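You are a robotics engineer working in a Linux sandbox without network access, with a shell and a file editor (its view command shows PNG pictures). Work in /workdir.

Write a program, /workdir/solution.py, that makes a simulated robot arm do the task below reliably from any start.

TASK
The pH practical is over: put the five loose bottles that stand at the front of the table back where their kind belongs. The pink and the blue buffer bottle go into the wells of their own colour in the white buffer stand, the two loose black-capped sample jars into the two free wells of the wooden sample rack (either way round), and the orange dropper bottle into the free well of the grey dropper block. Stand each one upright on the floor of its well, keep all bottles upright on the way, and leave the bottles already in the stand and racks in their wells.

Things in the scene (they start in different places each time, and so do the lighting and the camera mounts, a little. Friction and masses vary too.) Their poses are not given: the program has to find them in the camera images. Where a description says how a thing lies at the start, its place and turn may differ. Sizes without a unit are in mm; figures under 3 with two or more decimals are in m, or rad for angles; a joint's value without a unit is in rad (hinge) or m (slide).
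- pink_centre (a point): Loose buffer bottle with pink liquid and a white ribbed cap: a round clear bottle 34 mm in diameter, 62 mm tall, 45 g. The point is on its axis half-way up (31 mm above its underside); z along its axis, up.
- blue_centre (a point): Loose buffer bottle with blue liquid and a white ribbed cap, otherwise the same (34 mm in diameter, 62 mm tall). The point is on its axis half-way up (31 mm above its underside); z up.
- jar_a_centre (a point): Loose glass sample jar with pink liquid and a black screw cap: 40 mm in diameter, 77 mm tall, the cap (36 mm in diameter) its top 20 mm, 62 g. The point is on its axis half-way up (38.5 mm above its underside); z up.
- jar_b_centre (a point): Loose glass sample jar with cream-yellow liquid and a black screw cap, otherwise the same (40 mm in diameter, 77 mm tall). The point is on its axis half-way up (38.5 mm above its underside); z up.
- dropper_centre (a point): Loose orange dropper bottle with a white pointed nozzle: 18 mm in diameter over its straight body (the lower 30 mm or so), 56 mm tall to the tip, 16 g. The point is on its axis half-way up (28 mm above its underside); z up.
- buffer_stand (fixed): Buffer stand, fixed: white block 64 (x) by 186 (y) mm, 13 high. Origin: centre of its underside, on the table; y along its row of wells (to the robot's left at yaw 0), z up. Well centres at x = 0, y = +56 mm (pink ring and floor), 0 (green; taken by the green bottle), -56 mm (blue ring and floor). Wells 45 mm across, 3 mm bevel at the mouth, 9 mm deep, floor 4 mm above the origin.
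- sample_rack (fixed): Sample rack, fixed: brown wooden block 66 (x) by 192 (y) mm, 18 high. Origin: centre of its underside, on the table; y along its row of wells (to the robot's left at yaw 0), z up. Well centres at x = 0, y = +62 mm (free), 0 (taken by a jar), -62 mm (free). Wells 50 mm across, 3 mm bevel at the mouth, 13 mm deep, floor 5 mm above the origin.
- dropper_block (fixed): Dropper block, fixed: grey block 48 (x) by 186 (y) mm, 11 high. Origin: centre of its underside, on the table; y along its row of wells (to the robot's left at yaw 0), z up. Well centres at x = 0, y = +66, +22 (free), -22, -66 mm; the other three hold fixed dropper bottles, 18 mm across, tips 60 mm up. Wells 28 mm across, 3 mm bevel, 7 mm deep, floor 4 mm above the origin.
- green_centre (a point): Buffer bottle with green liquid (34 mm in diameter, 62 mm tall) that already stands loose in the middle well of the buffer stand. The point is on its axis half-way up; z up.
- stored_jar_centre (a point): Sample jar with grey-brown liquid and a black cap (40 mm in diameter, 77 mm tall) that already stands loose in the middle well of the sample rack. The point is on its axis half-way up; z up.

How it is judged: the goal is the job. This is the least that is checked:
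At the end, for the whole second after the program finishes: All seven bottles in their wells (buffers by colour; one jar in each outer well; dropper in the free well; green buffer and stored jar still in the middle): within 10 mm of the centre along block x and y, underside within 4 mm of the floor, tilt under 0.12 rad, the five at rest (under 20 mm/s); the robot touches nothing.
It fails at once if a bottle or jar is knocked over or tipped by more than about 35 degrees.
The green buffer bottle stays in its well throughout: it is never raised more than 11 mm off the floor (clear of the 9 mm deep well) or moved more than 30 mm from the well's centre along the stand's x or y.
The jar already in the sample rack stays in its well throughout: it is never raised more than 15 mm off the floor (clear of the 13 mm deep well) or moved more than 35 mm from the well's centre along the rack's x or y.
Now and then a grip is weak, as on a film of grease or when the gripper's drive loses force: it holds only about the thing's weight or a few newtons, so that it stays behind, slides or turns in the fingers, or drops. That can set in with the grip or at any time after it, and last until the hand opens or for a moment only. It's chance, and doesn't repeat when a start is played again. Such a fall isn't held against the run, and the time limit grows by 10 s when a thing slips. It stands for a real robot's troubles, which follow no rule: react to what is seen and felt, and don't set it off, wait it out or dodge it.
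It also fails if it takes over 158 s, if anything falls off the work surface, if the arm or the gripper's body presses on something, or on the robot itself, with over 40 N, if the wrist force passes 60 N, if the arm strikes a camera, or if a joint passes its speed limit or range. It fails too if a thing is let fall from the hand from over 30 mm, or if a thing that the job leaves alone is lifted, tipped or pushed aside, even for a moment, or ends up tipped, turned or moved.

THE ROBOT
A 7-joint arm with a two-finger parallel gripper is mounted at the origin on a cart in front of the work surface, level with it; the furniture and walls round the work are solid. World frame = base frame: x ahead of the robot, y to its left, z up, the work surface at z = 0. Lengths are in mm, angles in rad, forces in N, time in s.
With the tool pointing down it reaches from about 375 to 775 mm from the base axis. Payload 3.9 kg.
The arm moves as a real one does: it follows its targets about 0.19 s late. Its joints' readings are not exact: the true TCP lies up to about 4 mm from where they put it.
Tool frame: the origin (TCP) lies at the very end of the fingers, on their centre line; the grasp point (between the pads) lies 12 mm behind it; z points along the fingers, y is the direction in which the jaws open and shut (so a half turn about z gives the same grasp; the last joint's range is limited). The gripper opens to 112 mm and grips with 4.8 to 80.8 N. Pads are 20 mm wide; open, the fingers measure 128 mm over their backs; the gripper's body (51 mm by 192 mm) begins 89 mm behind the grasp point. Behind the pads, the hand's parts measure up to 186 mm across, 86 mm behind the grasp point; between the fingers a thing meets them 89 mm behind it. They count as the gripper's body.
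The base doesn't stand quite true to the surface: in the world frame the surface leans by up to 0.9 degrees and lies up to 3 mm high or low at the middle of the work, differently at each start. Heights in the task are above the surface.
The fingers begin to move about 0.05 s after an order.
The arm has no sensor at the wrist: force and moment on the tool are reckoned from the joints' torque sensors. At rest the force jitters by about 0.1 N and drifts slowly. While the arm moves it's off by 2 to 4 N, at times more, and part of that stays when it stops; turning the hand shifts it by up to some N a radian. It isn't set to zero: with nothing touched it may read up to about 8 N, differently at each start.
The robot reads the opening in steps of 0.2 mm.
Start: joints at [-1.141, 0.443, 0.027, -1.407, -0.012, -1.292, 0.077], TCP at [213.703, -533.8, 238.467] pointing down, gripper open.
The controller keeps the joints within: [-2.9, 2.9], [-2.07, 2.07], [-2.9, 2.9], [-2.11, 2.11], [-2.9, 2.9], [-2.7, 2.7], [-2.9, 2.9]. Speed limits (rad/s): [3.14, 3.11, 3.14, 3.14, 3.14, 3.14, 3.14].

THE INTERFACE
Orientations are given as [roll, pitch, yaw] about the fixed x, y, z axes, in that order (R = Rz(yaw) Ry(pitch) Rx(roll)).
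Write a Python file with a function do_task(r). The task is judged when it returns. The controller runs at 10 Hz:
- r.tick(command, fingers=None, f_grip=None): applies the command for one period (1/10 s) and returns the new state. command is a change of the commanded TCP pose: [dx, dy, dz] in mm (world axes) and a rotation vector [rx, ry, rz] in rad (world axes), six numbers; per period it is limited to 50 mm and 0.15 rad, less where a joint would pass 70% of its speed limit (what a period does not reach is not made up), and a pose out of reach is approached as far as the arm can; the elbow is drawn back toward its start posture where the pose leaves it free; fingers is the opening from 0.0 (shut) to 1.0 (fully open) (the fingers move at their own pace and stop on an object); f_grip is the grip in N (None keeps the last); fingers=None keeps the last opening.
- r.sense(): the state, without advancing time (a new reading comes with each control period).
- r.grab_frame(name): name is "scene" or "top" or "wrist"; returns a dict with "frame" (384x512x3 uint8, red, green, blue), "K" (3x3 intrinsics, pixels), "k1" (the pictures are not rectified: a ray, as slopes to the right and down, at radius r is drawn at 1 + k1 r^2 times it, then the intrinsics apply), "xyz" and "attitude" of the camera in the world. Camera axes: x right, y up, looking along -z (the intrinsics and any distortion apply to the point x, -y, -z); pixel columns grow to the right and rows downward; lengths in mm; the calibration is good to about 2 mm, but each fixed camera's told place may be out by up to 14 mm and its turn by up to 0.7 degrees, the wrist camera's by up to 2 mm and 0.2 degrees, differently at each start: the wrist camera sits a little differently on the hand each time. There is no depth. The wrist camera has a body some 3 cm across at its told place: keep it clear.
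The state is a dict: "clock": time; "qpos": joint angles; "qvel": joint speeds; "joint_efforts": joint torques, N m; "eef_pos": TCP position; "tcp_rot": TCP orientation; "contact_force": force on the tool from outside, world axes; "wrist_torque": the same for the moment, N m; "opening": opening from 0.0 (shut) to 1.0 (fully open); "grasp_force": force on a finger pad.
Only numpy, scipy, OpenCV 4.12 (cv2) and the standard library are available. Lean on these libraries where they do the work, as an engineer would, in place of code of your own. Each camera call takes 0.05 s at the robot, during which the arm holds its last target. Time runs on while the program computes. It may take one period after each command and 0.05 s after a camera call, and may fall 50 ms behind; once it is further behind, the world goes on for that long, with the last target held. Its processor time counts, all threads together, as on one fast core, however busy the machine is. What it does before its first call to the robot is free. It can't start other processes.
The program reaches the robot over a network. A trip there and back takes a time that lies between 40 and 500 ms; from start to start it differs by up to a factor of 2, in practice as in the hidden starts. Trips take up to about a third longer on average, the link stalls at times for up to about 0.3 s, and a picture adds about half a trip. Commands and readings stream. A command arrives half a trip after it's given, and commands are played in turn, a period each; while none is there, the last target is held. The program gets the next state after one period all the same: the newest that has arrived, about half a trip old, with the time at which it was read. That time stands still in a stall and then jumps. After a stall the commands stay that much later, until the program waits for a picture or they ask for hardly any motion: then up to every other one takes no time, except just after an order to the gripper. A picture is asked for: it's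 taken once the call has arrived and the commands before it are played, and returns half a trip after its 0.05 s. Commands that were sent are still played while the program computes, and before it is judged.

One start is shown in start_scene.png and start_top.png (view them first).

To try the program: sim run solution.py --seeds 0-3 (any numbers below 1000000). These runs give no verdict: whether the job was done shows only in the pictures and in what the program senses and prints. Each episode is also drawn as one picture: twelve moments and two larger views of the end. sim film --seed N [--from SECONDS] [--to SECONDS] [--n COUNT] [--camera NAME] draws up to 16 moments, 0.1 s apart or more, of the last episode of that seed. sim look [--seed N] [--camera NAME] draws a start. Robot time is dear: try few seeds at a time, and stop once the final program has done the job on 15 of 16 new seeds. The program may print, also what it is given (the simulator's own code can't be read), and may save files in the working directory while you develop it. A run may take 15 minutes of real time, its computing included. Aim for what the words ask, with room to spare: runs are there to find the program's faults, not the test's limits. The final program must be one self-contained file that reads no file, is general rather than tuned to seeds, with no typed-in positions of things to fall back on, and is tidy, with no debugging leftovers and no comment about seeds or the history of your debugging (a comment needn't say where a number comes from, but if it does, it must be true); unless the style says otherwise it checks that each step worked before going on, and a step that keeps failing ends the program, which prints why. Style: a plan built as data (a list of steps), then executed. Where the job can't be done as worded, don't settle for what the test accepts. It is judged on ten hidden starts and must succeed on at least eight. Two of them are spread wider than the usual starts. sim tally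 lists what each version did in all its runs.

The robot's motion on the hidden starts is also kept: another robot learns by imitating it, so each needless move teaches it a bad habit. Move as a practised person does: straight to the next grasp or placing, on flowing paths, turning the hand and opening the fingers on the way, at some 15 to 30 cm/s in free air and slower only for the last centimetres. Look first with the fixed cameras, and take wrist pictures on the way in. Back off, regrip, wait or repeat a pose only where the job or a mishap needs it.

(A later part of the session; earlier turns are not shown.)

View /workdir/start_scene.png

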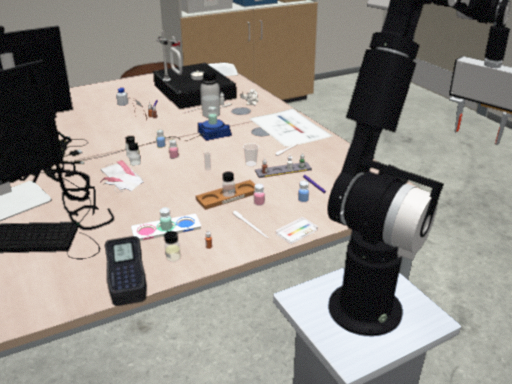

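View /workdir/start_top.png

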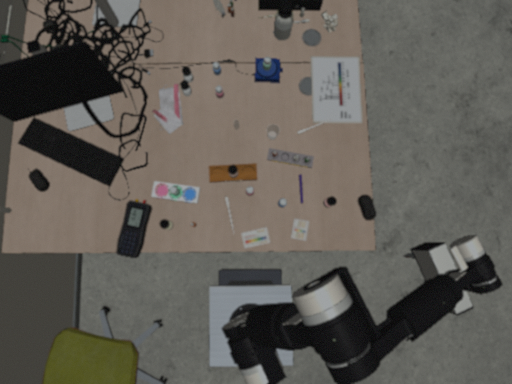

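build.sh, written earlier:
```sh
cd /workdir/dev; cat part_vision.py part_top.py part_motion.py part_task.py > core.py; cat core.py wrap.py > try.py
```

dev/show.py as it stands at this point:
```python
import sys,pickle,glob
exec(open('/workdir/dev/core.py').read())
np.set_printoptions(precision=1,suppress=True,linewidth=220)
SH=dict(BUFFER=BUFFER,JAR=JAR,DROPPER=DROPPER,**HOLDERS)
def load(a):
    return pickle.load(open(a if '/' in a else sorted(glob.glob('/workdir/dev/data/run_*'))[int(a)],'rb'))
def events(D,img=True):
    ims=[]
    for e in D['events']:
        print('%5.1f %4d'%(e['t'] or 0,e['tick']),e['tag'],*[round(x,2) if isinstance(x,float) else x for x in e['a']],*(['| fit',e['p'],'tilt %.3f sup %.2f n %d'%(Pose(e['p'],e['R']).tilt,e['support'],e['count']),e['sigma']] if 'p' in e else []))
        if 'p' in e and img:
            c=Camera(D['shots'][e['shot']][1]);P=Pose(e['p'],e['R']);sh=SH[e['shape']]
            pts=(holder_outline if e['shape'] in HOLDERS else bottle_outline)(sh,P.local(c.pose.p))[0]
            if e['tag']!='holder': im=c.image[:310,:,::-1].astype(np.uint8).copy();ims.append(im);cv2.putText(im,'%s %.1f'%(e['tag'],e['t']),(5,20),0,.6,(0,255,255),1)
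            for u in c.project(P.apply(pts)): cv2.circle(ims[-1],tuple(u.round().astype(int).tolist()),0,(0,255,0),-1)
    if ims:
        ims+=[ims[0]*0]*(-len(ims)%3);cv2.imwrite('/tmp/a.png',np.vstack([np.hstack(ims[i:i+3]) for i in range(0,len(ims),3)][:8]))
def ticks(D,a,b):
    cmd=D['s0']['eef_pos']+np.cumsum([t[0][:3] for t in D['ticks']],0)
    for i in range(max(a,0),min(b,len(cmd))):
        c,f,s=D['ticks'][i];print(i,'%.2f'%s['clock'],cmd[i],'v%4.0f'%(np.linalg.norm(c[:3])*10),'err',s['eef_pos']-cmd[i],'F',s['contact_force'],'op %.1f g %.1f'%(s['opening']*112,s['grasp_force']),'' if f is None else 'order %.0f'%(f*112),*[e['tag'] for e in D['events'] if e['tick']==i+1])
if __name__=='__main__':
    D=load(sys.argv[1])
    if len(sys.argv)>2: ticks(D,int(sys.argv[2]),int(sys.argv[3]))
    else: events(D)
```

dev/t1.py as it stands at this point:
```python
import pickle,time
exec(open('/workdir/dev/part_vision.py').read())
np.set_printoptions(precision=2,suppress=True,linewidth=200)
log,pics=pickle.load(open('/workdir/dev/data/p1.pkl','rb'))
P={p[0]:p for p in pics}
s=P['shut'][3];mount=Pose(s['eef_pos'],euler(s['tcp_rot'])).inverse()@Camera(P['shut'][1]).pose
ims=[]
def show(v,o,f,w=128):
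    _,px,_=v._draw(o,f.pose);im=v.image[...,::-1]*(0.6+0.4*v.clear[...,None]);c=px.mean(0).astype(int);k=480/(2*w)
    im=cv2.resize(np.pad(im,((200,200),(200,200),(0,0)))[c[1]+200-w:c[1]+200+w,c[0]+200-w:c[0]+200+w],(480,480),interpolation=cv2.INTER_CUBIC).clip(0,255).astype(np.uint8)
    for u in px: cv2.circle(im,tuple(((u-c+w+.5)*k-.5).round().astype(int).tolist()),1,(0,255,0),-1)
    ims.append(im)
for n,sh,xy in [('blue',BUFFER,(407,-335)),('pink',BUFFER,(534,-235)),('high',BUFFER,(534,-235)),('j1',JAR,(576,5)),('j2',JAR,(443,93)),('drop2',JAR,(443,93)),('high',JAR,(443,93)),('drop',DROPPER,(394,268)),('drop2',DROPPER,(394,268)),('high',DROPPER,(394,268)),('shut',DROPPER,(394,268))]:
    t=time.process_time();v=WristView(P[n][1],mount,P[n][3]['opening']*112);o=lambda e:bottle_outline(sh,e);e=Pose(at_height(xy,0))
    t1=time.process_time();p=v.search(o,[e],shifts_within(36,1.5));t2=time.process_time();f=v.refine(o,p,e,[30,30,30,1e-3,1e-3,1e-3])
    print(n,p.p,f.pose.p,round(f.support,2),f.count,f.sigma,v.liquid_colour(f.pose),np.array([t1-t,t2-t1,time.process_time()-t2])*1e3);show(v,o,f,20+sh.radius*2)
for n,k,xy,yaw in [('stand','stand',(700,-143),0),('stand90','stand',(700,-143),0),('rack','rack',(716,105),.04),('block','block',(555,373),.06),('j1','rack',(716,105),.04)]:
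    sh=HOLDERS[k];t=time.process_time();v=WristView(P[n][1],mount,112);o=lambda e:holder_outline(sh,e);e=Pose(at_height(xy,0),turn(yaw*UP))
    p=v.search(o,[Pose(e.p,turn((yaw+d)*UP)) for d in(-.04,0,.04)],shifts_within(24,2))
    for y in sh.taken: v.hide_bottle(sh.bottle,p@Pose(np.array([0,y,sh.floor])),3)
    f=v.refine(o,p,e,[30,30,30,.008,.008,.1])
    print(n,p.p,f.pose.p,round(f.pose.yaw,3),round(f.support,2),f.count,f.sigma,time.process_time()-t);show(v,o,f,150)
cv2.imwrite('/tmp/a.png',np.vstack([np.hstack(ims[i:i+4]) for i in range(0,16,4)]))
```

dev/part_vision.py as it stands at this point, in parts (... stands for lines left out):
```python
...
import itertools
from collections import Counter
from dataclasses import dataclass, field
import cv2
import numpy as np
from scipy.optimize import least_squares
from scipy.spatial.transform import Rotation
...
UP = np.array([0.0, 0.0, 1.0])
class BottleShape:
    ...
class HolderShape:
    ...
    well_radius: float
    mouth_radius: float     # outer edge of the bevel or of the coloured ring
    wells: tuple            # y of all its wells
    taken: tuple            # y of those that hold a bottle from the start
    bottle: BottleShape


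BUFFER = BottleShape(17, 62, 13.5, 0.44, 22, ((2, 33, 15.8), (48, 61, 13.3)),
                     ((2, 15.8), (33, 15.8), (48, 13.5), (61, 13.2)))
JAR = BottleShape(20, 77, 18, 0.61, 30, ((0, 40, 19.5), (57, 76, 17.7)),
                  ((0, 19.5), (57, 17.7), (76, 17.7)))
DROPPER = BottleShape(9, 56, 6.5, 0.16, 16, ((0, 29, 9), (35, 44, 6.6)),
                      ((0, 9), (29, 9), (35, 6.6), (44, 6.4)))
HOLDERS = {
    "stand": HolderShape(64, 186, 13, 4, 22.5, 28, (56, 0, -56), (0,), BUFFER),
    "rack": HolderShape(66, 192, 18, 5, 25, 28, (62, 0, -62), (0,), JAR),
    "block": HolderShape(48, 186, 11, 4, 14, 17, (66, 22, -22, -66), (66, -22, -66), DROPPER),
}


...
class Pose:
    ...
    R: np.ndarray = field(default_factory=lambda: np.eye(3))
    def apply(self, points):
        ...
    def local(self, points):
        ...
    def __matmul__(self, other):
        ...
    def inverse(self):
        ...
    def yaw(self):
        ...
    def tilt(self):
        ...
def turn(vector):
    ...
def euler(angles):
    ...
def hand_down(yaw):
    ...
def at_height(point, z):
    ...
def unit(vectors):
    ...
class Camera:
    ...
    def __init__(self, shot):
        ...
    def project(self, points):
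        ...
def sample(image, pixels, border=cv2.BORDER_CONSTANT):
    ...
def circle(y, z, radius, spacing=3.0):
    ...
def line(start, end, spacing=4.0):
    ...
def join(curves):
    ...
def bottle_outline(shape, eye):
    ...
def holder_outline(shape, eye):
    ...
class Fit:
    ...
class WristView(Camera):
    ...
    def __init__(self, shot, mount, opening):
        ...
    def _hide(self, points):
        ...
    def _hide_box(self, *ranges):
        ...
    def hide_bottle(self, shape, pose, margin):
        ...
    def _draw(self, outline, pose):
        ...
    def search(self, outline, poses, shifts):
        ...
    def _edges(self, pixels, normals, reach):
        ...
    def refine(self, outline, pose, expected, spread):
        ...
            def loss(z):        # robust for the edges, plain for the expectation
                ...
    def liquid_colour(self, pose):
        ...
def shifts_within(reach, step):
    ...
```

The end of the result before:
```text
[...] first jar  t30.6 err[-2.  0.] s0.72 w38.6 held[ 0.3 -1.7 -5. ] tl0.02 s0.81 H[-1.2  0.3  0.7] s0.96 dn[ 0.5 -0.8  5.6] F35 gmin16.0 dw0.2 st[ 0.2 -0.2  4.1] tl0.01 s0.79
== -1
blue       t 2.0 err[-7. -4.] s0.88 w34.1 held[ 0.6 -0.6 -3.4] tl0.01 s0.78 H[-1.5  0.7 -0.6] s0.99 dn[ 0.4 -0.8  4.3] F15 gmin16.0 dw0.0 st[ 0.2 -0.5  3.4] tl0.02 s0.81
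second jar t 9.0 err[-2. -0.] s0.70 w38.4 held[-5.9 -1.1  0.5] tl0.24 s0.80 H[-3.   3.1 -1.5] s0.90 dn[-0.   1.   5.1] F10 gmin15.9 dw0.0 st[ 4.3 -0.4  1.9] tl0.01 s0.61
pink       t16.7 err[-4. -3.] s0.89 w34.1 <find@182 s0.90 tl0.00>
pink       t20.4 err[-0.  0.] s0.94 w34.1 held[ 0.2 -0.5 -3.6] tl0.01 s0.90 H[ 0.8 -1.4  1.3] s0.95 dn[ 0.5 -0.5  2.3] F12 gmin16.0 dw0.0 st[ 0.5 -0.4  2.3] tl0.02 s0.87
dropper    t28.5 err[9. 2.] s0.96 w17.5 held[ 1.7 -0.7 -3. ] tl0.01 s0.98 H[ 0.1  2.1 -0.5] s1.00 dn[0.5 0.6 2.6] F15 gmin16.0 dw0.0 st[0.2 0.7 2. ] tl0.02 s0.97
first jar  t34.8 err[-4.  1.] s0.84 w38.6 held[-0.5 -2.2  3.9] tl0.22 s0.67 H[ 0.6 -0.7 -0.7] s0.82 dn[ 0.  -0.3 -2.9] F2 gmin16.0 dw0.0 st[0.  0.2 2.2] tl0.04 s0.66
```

```bash
cd /workdir/dev; python3 show.py -1 >/dev/null; cp /tmp/a.png /tmp/b.png; python3 show.py -4 | tail -3;cp /tmp/a.png /tmp/c.png; python3 show.py -2 >/dev/null; python3 show.py -1 158 184
```

View /tmp/b.png

View /tmp/c.png

View /tmp/a.png

```text
 10.5   93 grasp second jar 37.89 [-0.4  0.  30.8] [-0.1 -0.4  0.8]
 13.1  119 held second jar [-0.4  0.  30.8] [-0.5 -0.8 29.5] | fit [558.  226.2 115.1] tilt 0.010 sup 0.81 n 63 [0.4 0.4 2.4]
 13.1  119 holder rack [572.  311.5  -0.4] | fit [570.1 314.7  -0.8] tilt 0.001 sup 0.40 n 109 [0.2 0.5 2.4]
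158 17.41 [413.9 305.1  30.2] v 113 err [ 2.1  0.9 44.2] F [-0.4 -0.1  0.2] op 62.0 g 0.0 
159 17.51 [413.9 305.1  23.4] v  68 err [ 1.8  0.8 35.8] F [-0.7 -0.5 -0.1] op 62.0 g 0.0 
160 17.61 [413.9 305.1  21. ] v  24 err [ 1.4  0.6 24.3] F [-1.5 -0.5 -1.6] op 62.0 g 0.0 
161 17.71 [413.9 305.1  21. ] v   0 err [ 1.   0.2 13.1] F [-1.1  0.  -0.3] op 62.0 g 0.0 
162 17.80 [413.9 305.1  21. ] v   0 err [ 0.5 -0.1  6.4] F [-1.9  0.1  0.2] op 62.0 g 0.0 
163 17.91 [413.9 305.1  21. ] v   0 err [ 0.2 -0.2  2.7] F [-2.6 -0.5 -0.8] op 62.0 g 0.0 
164 18.01 [413.9 305.1  21. ] v   0 err [ 0.3 -0.2  1.7] F [-1.9 -0.  -0. ] op 62.0 g 0.0 order 0
165 18.11 [413.9 305.1  21. ] v   0 err [ 0.2 -0.2  1.3] F [-1.6 -0.  -0.2] op 58.5 g 0.0 
166 18.20 [413.9 305.1  21. ] v   0 err [ 0.1 -0.3  1. ] F [-1.7 -0.1 -0. ] op 48.5 g 0.0 
167 18.31 [413.9 305.1  21. ] v   0 err [-0.1 -0.5  0.7] F [-1.6 -0.1 -0.1] op 35.0 g 0.0 
168 18.41 [413.9 305.1  21. ] v   0 err [-0.2 -0.5  0.7] F [-1.1  0.3  2.3] op 34.1 g 16.0  grasp
169 18.51 [413.9 305.1  25.1] v  41 err [-0.2 -0.6 -3.4] F [-0.9  0.4  0.5] op 34.1 g 16.0 
170 18.61 [413.9 305.1  37. ] v 120 err [ -0.4  -0.7 -15.6] F [-1.  -0.1 -0.3] op 34.3 g 1.4 
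171 18.71 [413.9 305.1  56.9] v 199 err [ -0.8  -1.1 -35.4] F [-0.2  0.5 -0.6] op 34.3 g 1.3 
172 18.80 [413.9 305.1  81.3] v 244 err [ -3.   -3.  -56.4] F [-1.2  0.7 -1.7] op 34.3 g 1.3 
173 18.91 [413.9 305.1 101.5] v 202 err [ -2.2  -2.3 -61.2] F [-1.8 -1.4 -1.9] op 34.3 g 1.3 
174 19.01 [414.9 303.4 117.7] v 163 err [ -2.4   0.1 -57.2] F [-1.8 -0.8 -2.4] op 33.9 g 1.0 
175 19.10 [417.8 298.1 130.3] v 140 err [ -4.8   6.  -50.5] F [-1.3 -0.6 -0.7] op 12.1 g 0.0 
176 19.21 [417.5 298.5 147.3] v 170 err [ -4.1   5.4 -46.9] F [ 0.  -0.2 -2. ] op 1.2 g 0.0 order 80
177 19.31 [416.4 299.8 160.4] v 132 err [ -3.    3.3 -44.2] F [-0.3 -1.4 -2.3] op 4.0 g 0.0 
178 19.41 [414.5 302.2 167.6] v  78 err [ -0.9  -0.1 -36.2] F [-1.  -0.3 -2.5] op 15.2 g 0.0 
179 19.51 [413.  304.1 168.7] v  27 err [  0.6  -1.9 -22.9] F [-0.7 -0.9 -0.9] op 27.5 g 0.0 
180 19.61 [413.  304.1 168.7] v   0 err [  0.6  -1.7 -11.5] F [-1.1 -0.2 -0.8] op 39.8 g 0.0 
181 19.71 [413.  304.1 168.7] v   0 err [ 0.6 -1.6 -4.6] F [-1.3 -0.4 -0.9] op 52.3 g 0.0  find
182 20.05 [413.  304.  164.4] v  43 err [ 0.4 -1.3  4.3] F [-1.4 -0.4 -2.4] op 79.6 g 0.0 order 62
183 20.15 [413.  303.8 151.8] v 126 err [ 0.2 -0.8 17. ] F [-1.4 -0.6 -2.7] op 71.3 g 0.0
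```

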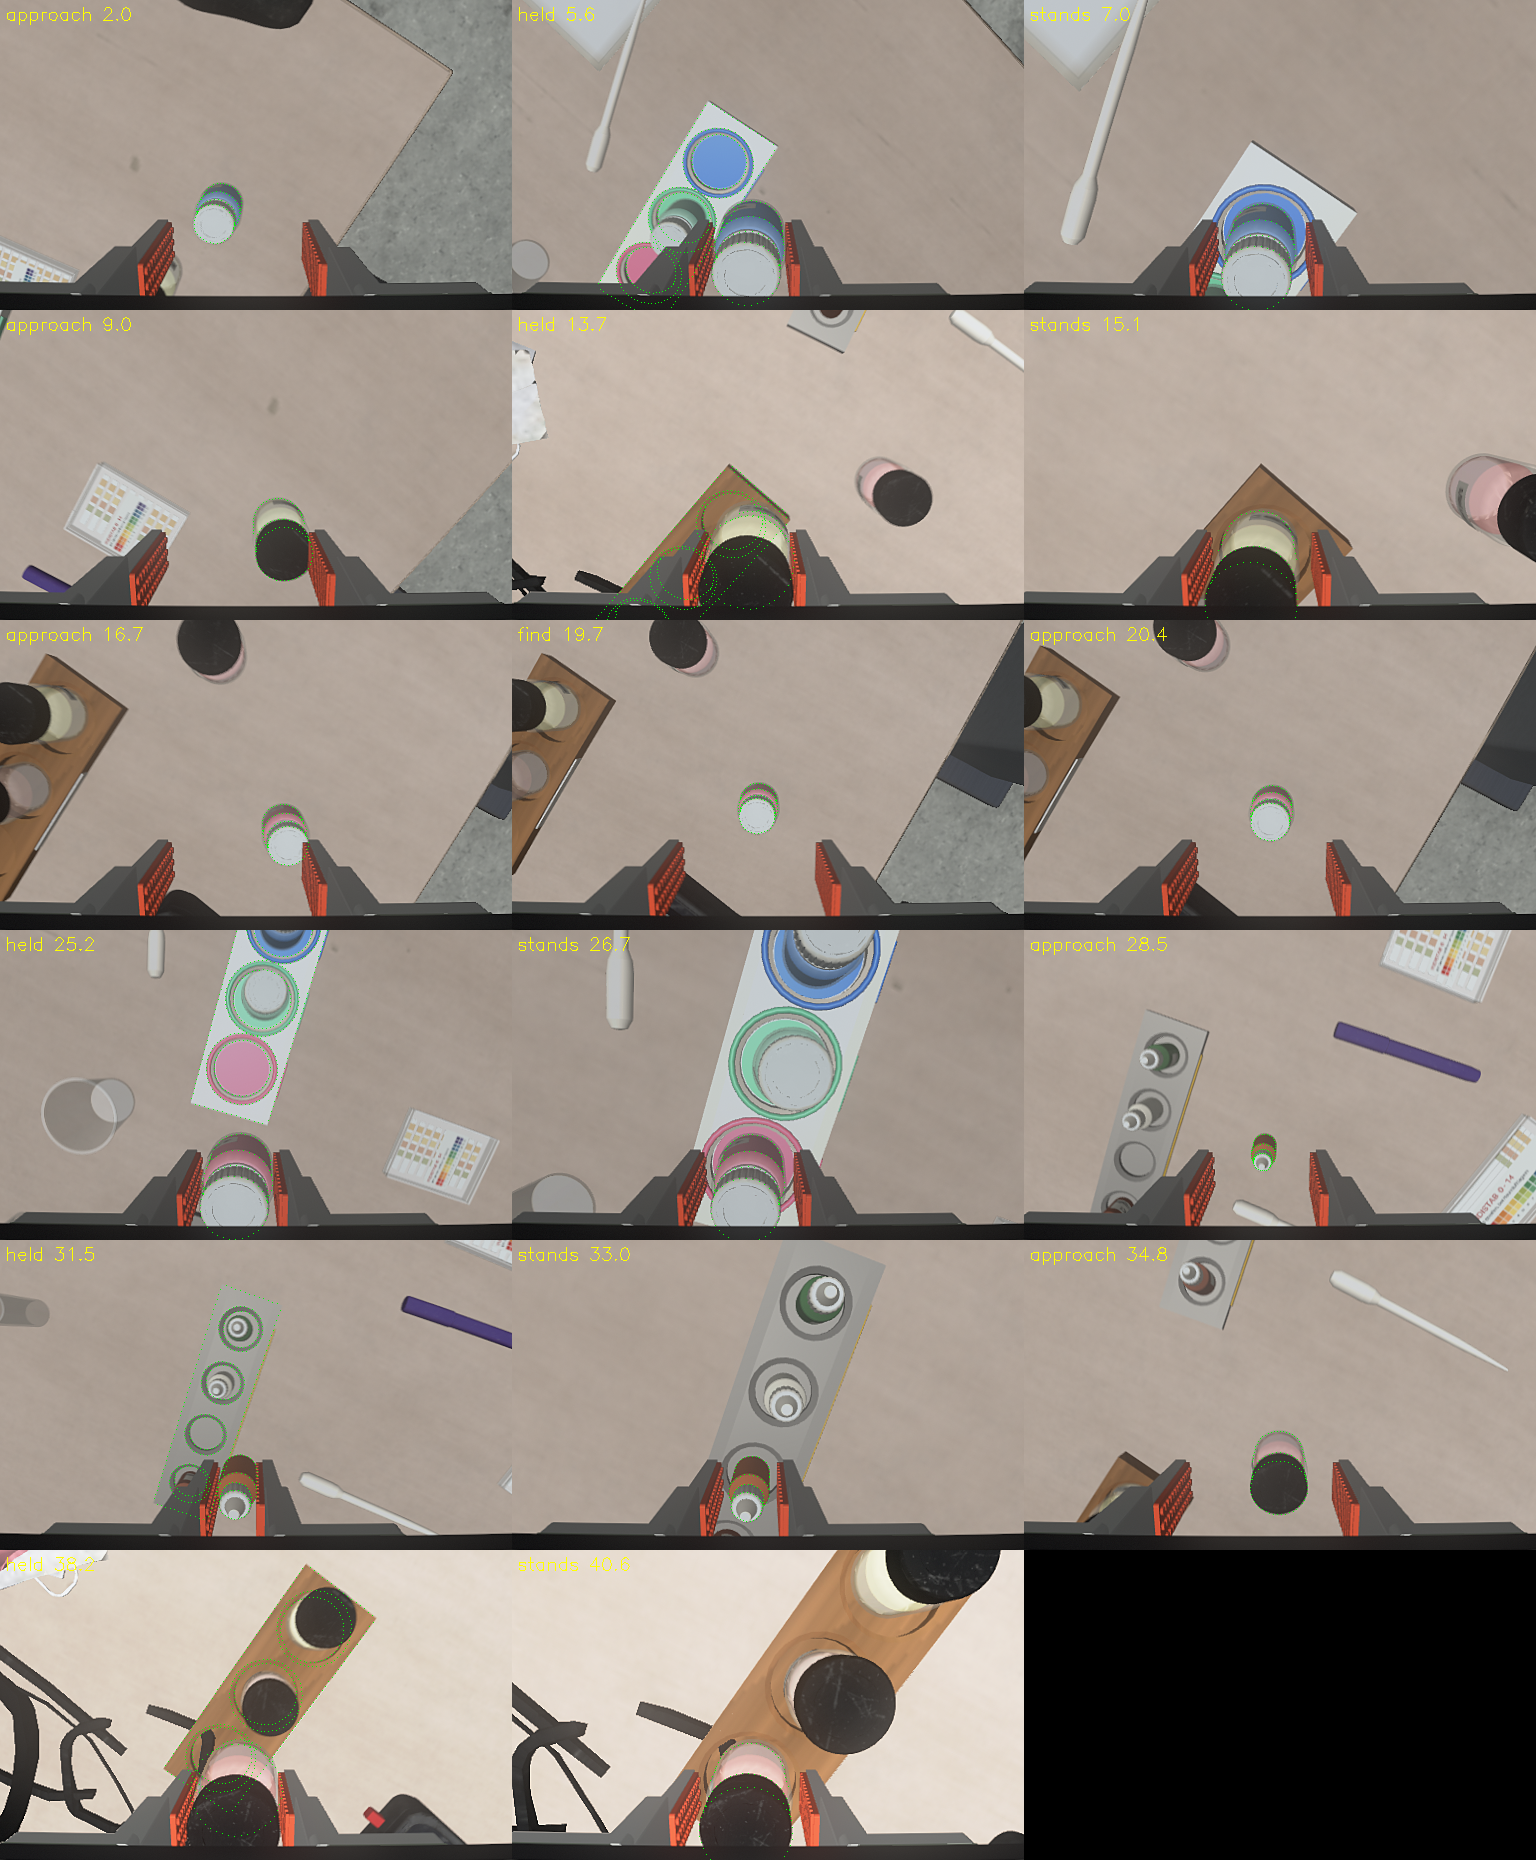

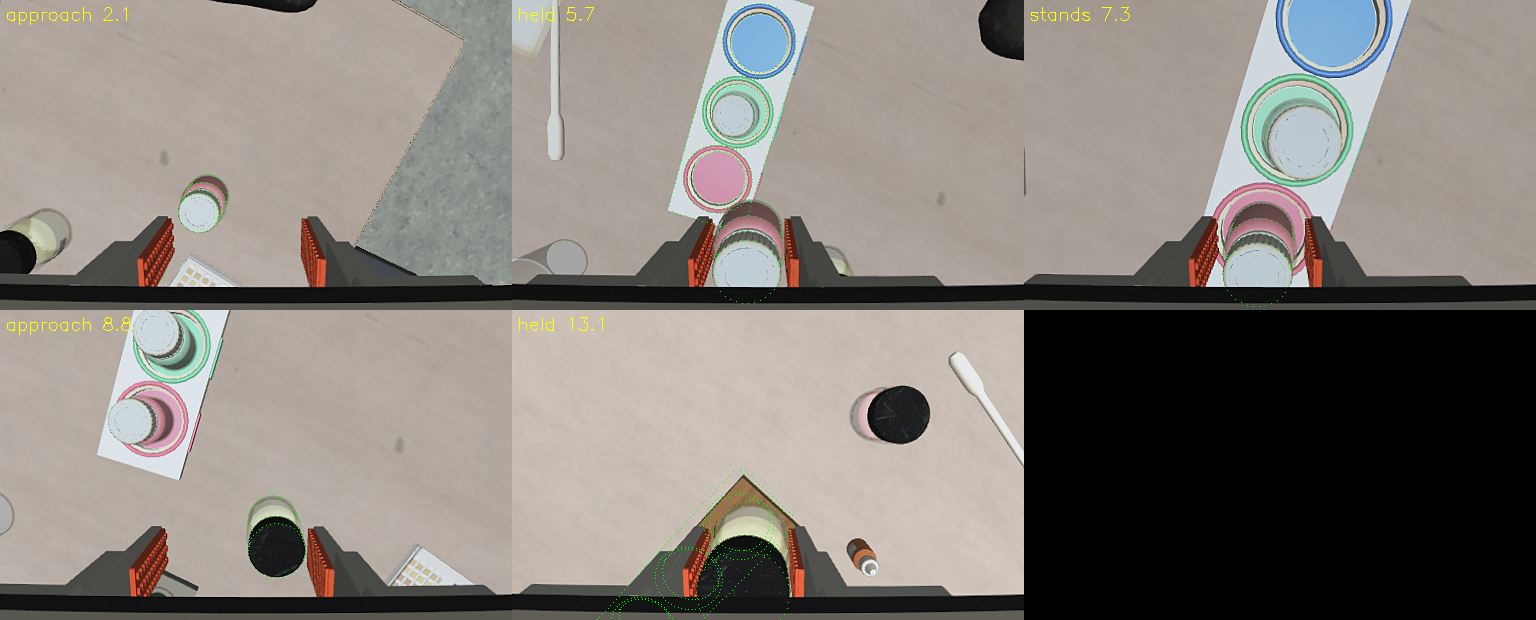

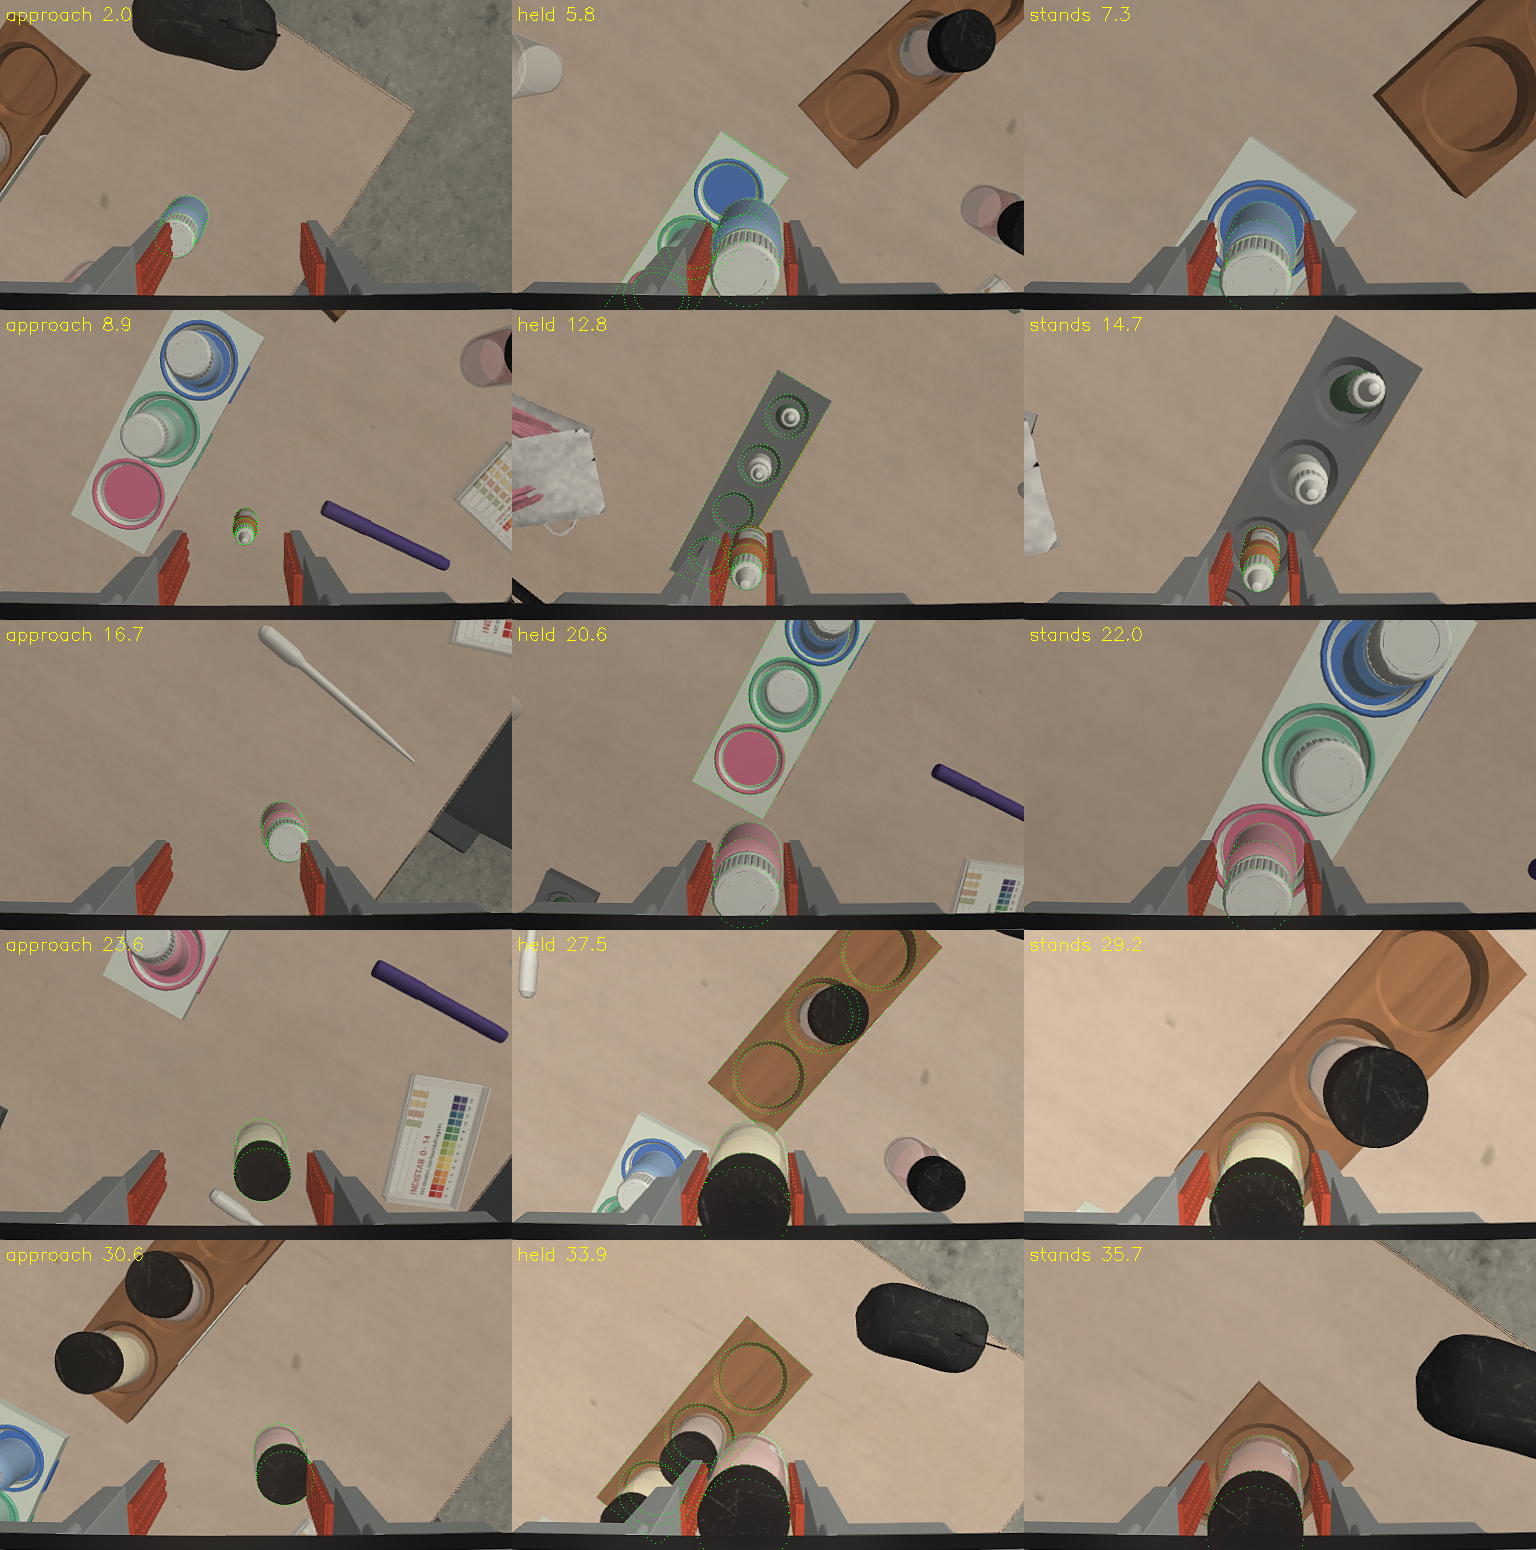

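```bash
cd /workdir/dev; cat > z.py <<'E'
from show import *
ims=[]
for a in sys.argv[2:]:
    D=load(a)
    for e in D['events']:
        if e.get('shape')==sys.argv[1] and e['tag'] in('held','stands'):
            c=Camera(D['shots'][e['shot']][1]);ims.append(cv2.resize(c.image[180:310,170:300,::-1].astype(np.uint8),None,fx=3,fy=3,interpolation=cv2.INTER_CUBIC))
ims=ims[:15];ims+=[ims[0]*0]*(-len(ims)%5);cv2.imwrite('/tmp/a.png',np.vstack([np.hstack(ims[i:i+5]) for i in range(0,len(ims),5)]))
E
python3 z.py JAR -1 -2 -3 -5
```

View /tmp/a.png

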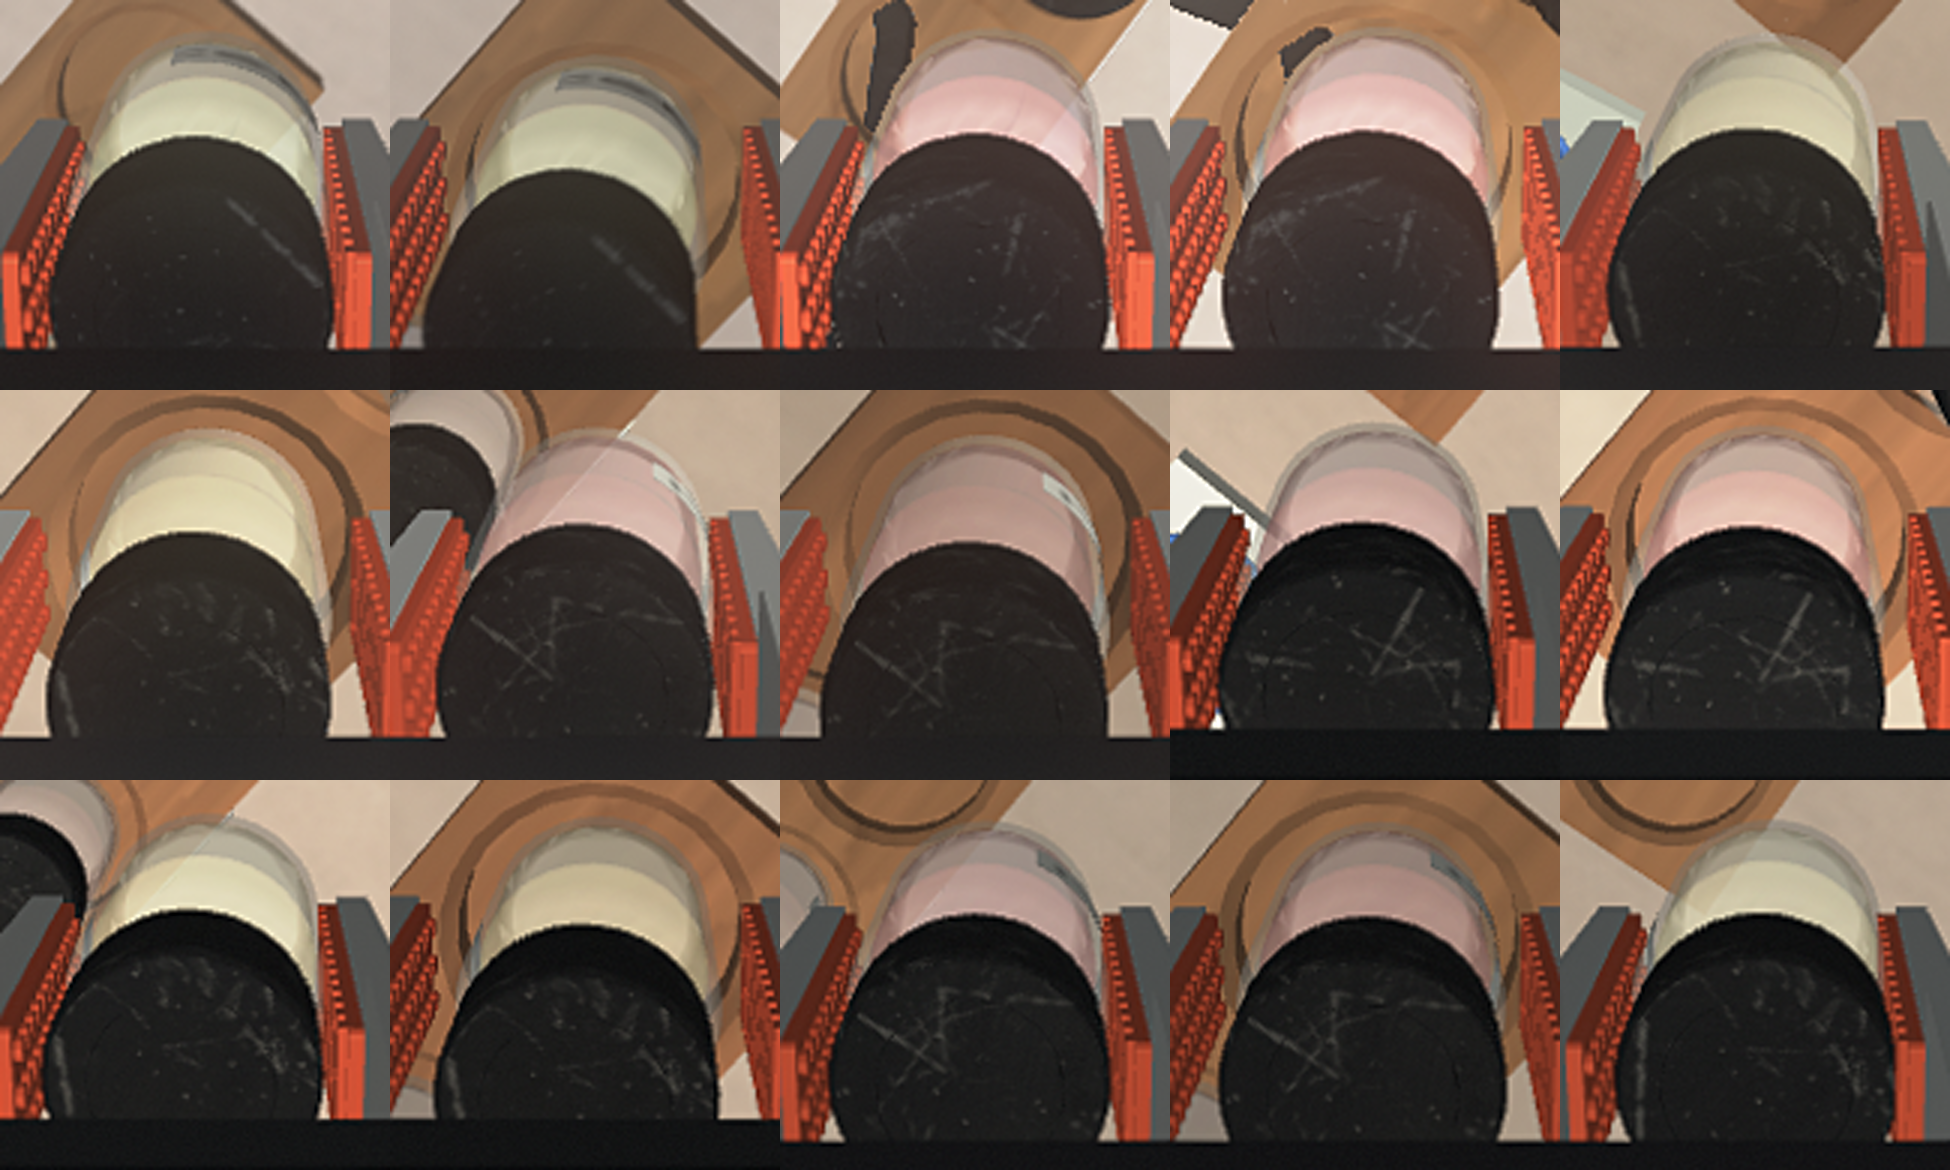

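```bash
cd /workdir/dev; cat > cal.py <<'E'
from show import *
import dataclasses
np.set_printoptions(precision=2)
def gather(kind):
    out=[]
    for f in sorted(glob.glob('data/run_*')):
        D=load(f);s=D['s0'];mount=Pose(s['eef_pos'],euler(s['tcp_rot'])).inverse()@Camera(D['shots'][0][1]).pose
        H=np.array([e['p'] for e in D['events'] if e['tag']=='holder' and e['support']>.8])
        if len(H)<4: continue
        T=Table.__new__(Table);T.levels=[(*h,.7) for h in H]
        for e in D['events']:
            if e.get('shape')==kind and e['tag'] in('stands','approach'):
                z=e['p'][2]-e['a'][1][2] if e['tag']=='stands' else T.level(e['p'])[0]
                sh=D['shots'][e['shot']];v=WristView(sh[1],mount,sh[2]['opening']*112+6)
                ray=e['p']+50*UP-v.pose.p;p=e['p']+ray*(z-e['p'][2])/ray[2]
                out.append([v,p,e['tag']])
    return out
def cal(kind,rims,cyl,dark=False):
    G=gather(kind);rims=np.array(rims,float);r0=rims.copy();base=SH[kind]
    for it,reach in enumerate((3.5,3.5,2.5,2.5,1.5,1.5,1.5)):
        A=[];b=[];n=rims.size+2*len(G);stat=[[] for _ in rims]
        for g,(v,p,tag) in enumerate(G):
            for i,(z,r) in enumerate(rims):
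                sh=dataclasses.replace(base,rims=((z,r),),cylinders=cyl(rims));P=Pose(p)
                w,px,nr=v._draw(lambda e:bottle_outline(sh,e),P);loc=w-p
                k=(abs(loc[:,2]-z)<1e-6)&(sample(v.clear,px[None])[0]>0)
                if dark and i==len(rims)-1: k&=(unit(loc[:,:2])@(v.pose.p-p)[:2]<r)
                if k.sum()<2: continue
                w,px,nr,loc=w[k],px[k],nr[k],loc[k];off,ok=v._edges(px,nr,reach);stat[i]+=list(ok&(abs(off)<.8))
                d=lambda m:((v.project(w+.1*m)-px)*nr).sum(1)*10
                J=np.zeros((len(w),n));J[:,2*i]=d(UP);J[:,2*i+1]=d(unit(loc*[1,1,0]));J[:,rims.size+2*g]=d(np.eye(3)[0]);J[:,rims.size+2*g+1]=d(np.eye(3)[1])
                wt=ok/np.sqrt(1+(off/(reach/2.5))**2);A.append(J*wt[:,None]);b.append(off*wt)
        pr=np.zeros((rims.size,n));W=np.tile([1.,1.],len(rims));W[-2]=30;pr[:,:rims.size]=np.diag(W)
        x=np.linalg.lstsq(np.vstack(A+[pr,1e-2*np.eye(n)]),np.r_[np.concatenate(b),(r0-rims).ravel()*W,np.zeros(n)],rcond=None)[0]
        rims+=x[:rims.size].reshape(-1,2)
        for g in range(len(G)): G[g][1]=G[g][1]+[*x[rims.size+2*g:][:2],0]
    print(kind,len(G),rims.tolist() and rims.ravel(),[round(np.mean(s),2) for s in stat])
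cal('BUFFER',BUFFER.rims,lambda r:((r[0,0],r[1,0],min(r[:2,1])),(r[2,0],r[3,0],min(r[2:,1]))))
cal('DROPPER',DROPPER.rims,lambda r:((r[0,0],r[1,0],min(r[:2,1])),(r[2,0],r[3,0],min(r[2:,1]))))
for first in((0,19.5),(3,17.5)):
  for zl in(30,36):
    cal('JAR',(first,(zl,17.8),(57,17.8),(76,17.8)),lambda r:((r[0,0],r[1,0],min(r[:2,1])),(r[2,0],r[3,0],min(r[2:,1]))),True)
E
python3 cal.py
```

```text
BUFFER 17 [ 4.93 16.36 33.49 16.07 49.4  13.6  60.99 13.19] [np.float64(0.83), np.float64(0.75), np.float64(0.74), np.float64(0.75)]
DROPPER 8 [-0.43  9.57 27.68  9.24 34.36  6.68 44.    6.26] [np.float64(0.84), np.float64(0.91), np.float64(0.83), np.float64(0.92)]
JAR 16 [ 2.12 19.27 29.45 18.01 59.35 17.95 76.   17.5 ] [np.float64(0.57), np.float64(0.58), np.float64(0.8), np.float64(0.89)]
JAR 16 [ 1.78 19.21 35.29 17.82 59.19 17.85 76.   17.61] [np.float64(0.52), np.float64(0.29), np.float64(0.78), np.float64(0.95)]
JAR 16 [ 3.12 17.   29.86 17.89 59.67 17.88 76.   17.67] [np.float64(0.4), np.float64(0.53), np.float64(0.81), np.float64(0.95)]
JAR 16 [ 2.9  17.08 33.95 17.91 59.8  17.82 76.   17.77] [np.float64(0.44), np.float64(0.42), np.float64(0.82), np.float64(0.96)]
```

```bash
cd /workdir/dev; cat > kin.py <<'E'
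from show import *
np.set_printoptions(precision=3)
S=[t[1] for t in pickle.load(open('data/p1.pkl','rb'))[0]]+[t[2] for f in glob.glob('data/run_*') for t in load(f)['ticks']]
S=S[::6];Q=np.array([s['qpos'] for s in S]);P=np.array([s['eef_pos'] for s in S]);RR=np.array([euler(s['tcp_rot']) for s in S])
def chain(sg):
    R=np.tile(np.eye(3),(len(Q),1,1));out=[]
    for j in range(7):
        R=R@turn(np.outer(Q[:,j]*sg[j],[0,0,1] if j%2==0 else [0,1,0]));out.append(R)
    return out
best=[]
for sg in itertools.product([1],[1],[1,-1],[-1],[1,-1],[-1],[1,-1]):
    E=Rotation.from_matrix(chain(sg)[-1].transpose(0,2,1)@RR);best.append(((E*E.mean().inv()).magnitude().std(),sg,E.mean().as_rotvec()))
e,sg,m=min(best,key=lambda b:b[0]);print(e,sg,m)
C=chain(sg)
for cols in([2],[0,2]):
    A=np.concatenate([np.tile(np.eye(3)[:,2:],(len(Q),1,1))]+[C[j][:,:,cols] for j in(1,3,5)]+([C[0][:,:,:2],C[2][:,:,:2],C[4][:,:,:2]] if len(cols)>1 else []),2).reshape(len(Q)*3,-1)
    x=np.linalg.lstsq(A,P.ravel(),rcond=None)[0];print(x,(A@x-P.ravel()).std())
print(Q.min(0),Q.max(0))
E
python3 kin.py
```

```text
1.676857280675427e-16 (1, 1, 1, -1, 1, -1, 1) [0.    0.    3.142]
[1199.777  501.753  364.782 1317.454] 18.877467694386727
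[276.63  -0.   465.62  -0.   386.9   -0.   351.41   0.    76.4   -0.   -68.71   0.   -46.3 ] 5.595917684183414e-13
[-1.141  0.189 -0.186 -2.018 -0.273 -1.324 -1.395] [ 0.741  0.969  0.381 -0.959  0.08  -0.619  1.821]
```

```bash
cd /workdir/dev; python3 - <<'E'
s=open('part_vision.py').read()
a=s.index("BUFFER = BottleShape");b=s.index("HOLDERS = {")
s=s[:a]+'''BUFFER = BottleShape(17, 62, 13.5, 0.44, 22, ((4, 33.5, 16.1), (49.4, 61, 13.3)),
                     ((4, 16.2), (33.5, 16.1), (49.4, 13.6), (61, 13.2)))
JAR = BottleShape(20, 77, 18, 0.61, 30, ((2, 29.5, 18.2), (59.4, 76, 17.7)),
                  ((2, 19.2), (29.5, 18), (59.4, 17.9), (76, 17.6)))
DROPPER = BottleShape(9, 56, 6.5, 0.16, 16, ((0, 27.7, 9.3), (34.4, 44, 6.5)),
                      ((0, 9.4), (27.7, 9.3), (34.4, 6.7), (44, 6.3)))
'''+s[b:]
open('part_vision.py','w').write(s)
E
sh build.sh; cat core.py - wrap.py > drop.py <<'E'

def execute(arm, table):
    w=Worker(arm,table)
    plan=make_plan(table,arm.target)
    for k in range(5):
        ap,gr,ca=plan[5*k:5*k+3];b=ap.bottle
        w.approach(ap);w.grasp(gr)
        n=[0]
        def watch():
            n[0]+=1
            if n[0]==11: arm.robot.tick([0]*6,fingers=(2*b.shape.radius+6)/112)
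            if n[0]==13: raise Mishap()
        if k in(0,1):
            try: w._travel(b.holder.well(ca.well),CARRY_HEIGHT,hand_down(ca.yaw),watch=watch)
            except Mishap: pass
            p=arm.pose.p
        else:
            p=b.pose.p;R=arm.target.R
            arm.move([p+70*UP]);arm.move([p+(b.shape.grip_height+14)*UP],R=turn(0.95*np.sign(R[0,1])*unit(p*[1,1,0]))@hand_down(np.arctan2(p[1],p[0])-np.pi/2));arm.arrive(5)
            arm.step(opening=80);arm.wait_until(lambda:False,6);arm.move([p+130*UP]);arm.move([p+150*UP],R=R)
        arm.speed=0
        for h in(130,200,330)[:3 if k>1 else 2]:
            arm.move([at_height(p,h)-25*arm.target.R[:,0]],opening=100);arm.arrive(5);arm.look();LOG('probe',b.name,p)
E
cd ..; sim run dev/drop.py --seeds 0; cd dev; python3 - <<'E'
from show import *
D=load('-1');ims=[cv2.putText(D['shots'][e['shot']][1]['frame'][:310,:,::-1].copy(),e['a'][0],(5,20),0,.6,(0,255,255)) for e in D['events'] if e['tag']=='probe']
ims+=[ims[0]*0]*(-len(ims)%3);cv2.imwrite('/tmp/a.png',np.vstack([np.hstack(ims[i:i+3]) for i in range(0,len(ims),3)]))
E
mv $(ls data/run_* | tail -1) data/drop0.pkl
```

View /tmp/a.png

```text
seed 0: ran (49.64 s, 0.4 s of it while the program computed)
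  peaks (forces smoothed over 0.04 s; joint_speed as a share of its limit): {'wrist_N': 5.89, 'joint_speed': 0.49}
  printed:
    All five bottles stand in their wells.
    /workdir/dev/data/run_1799219608942483.pkl
seed 0 drawn, picture: /workdir/pics/film_9_0.png
1 run
```

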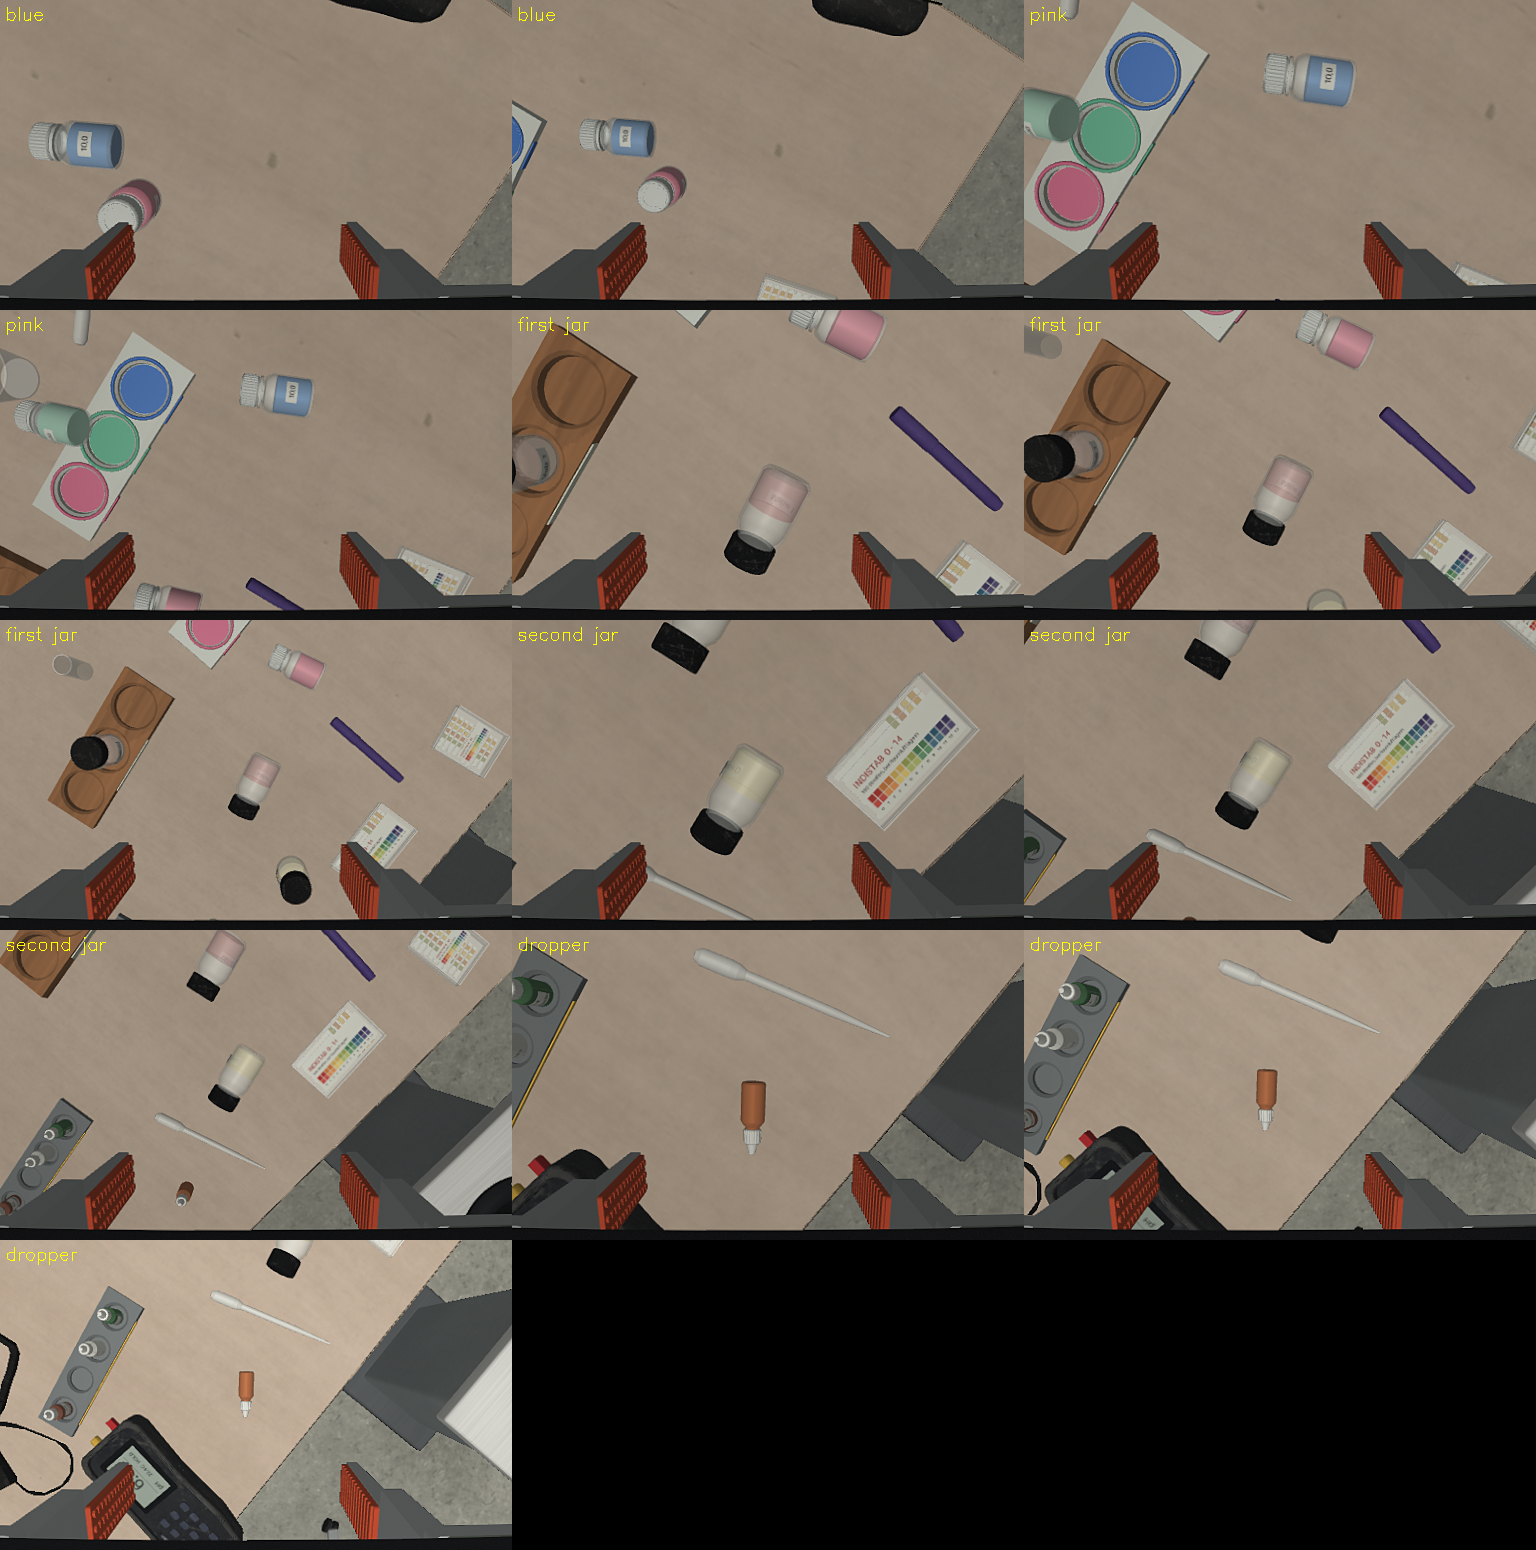

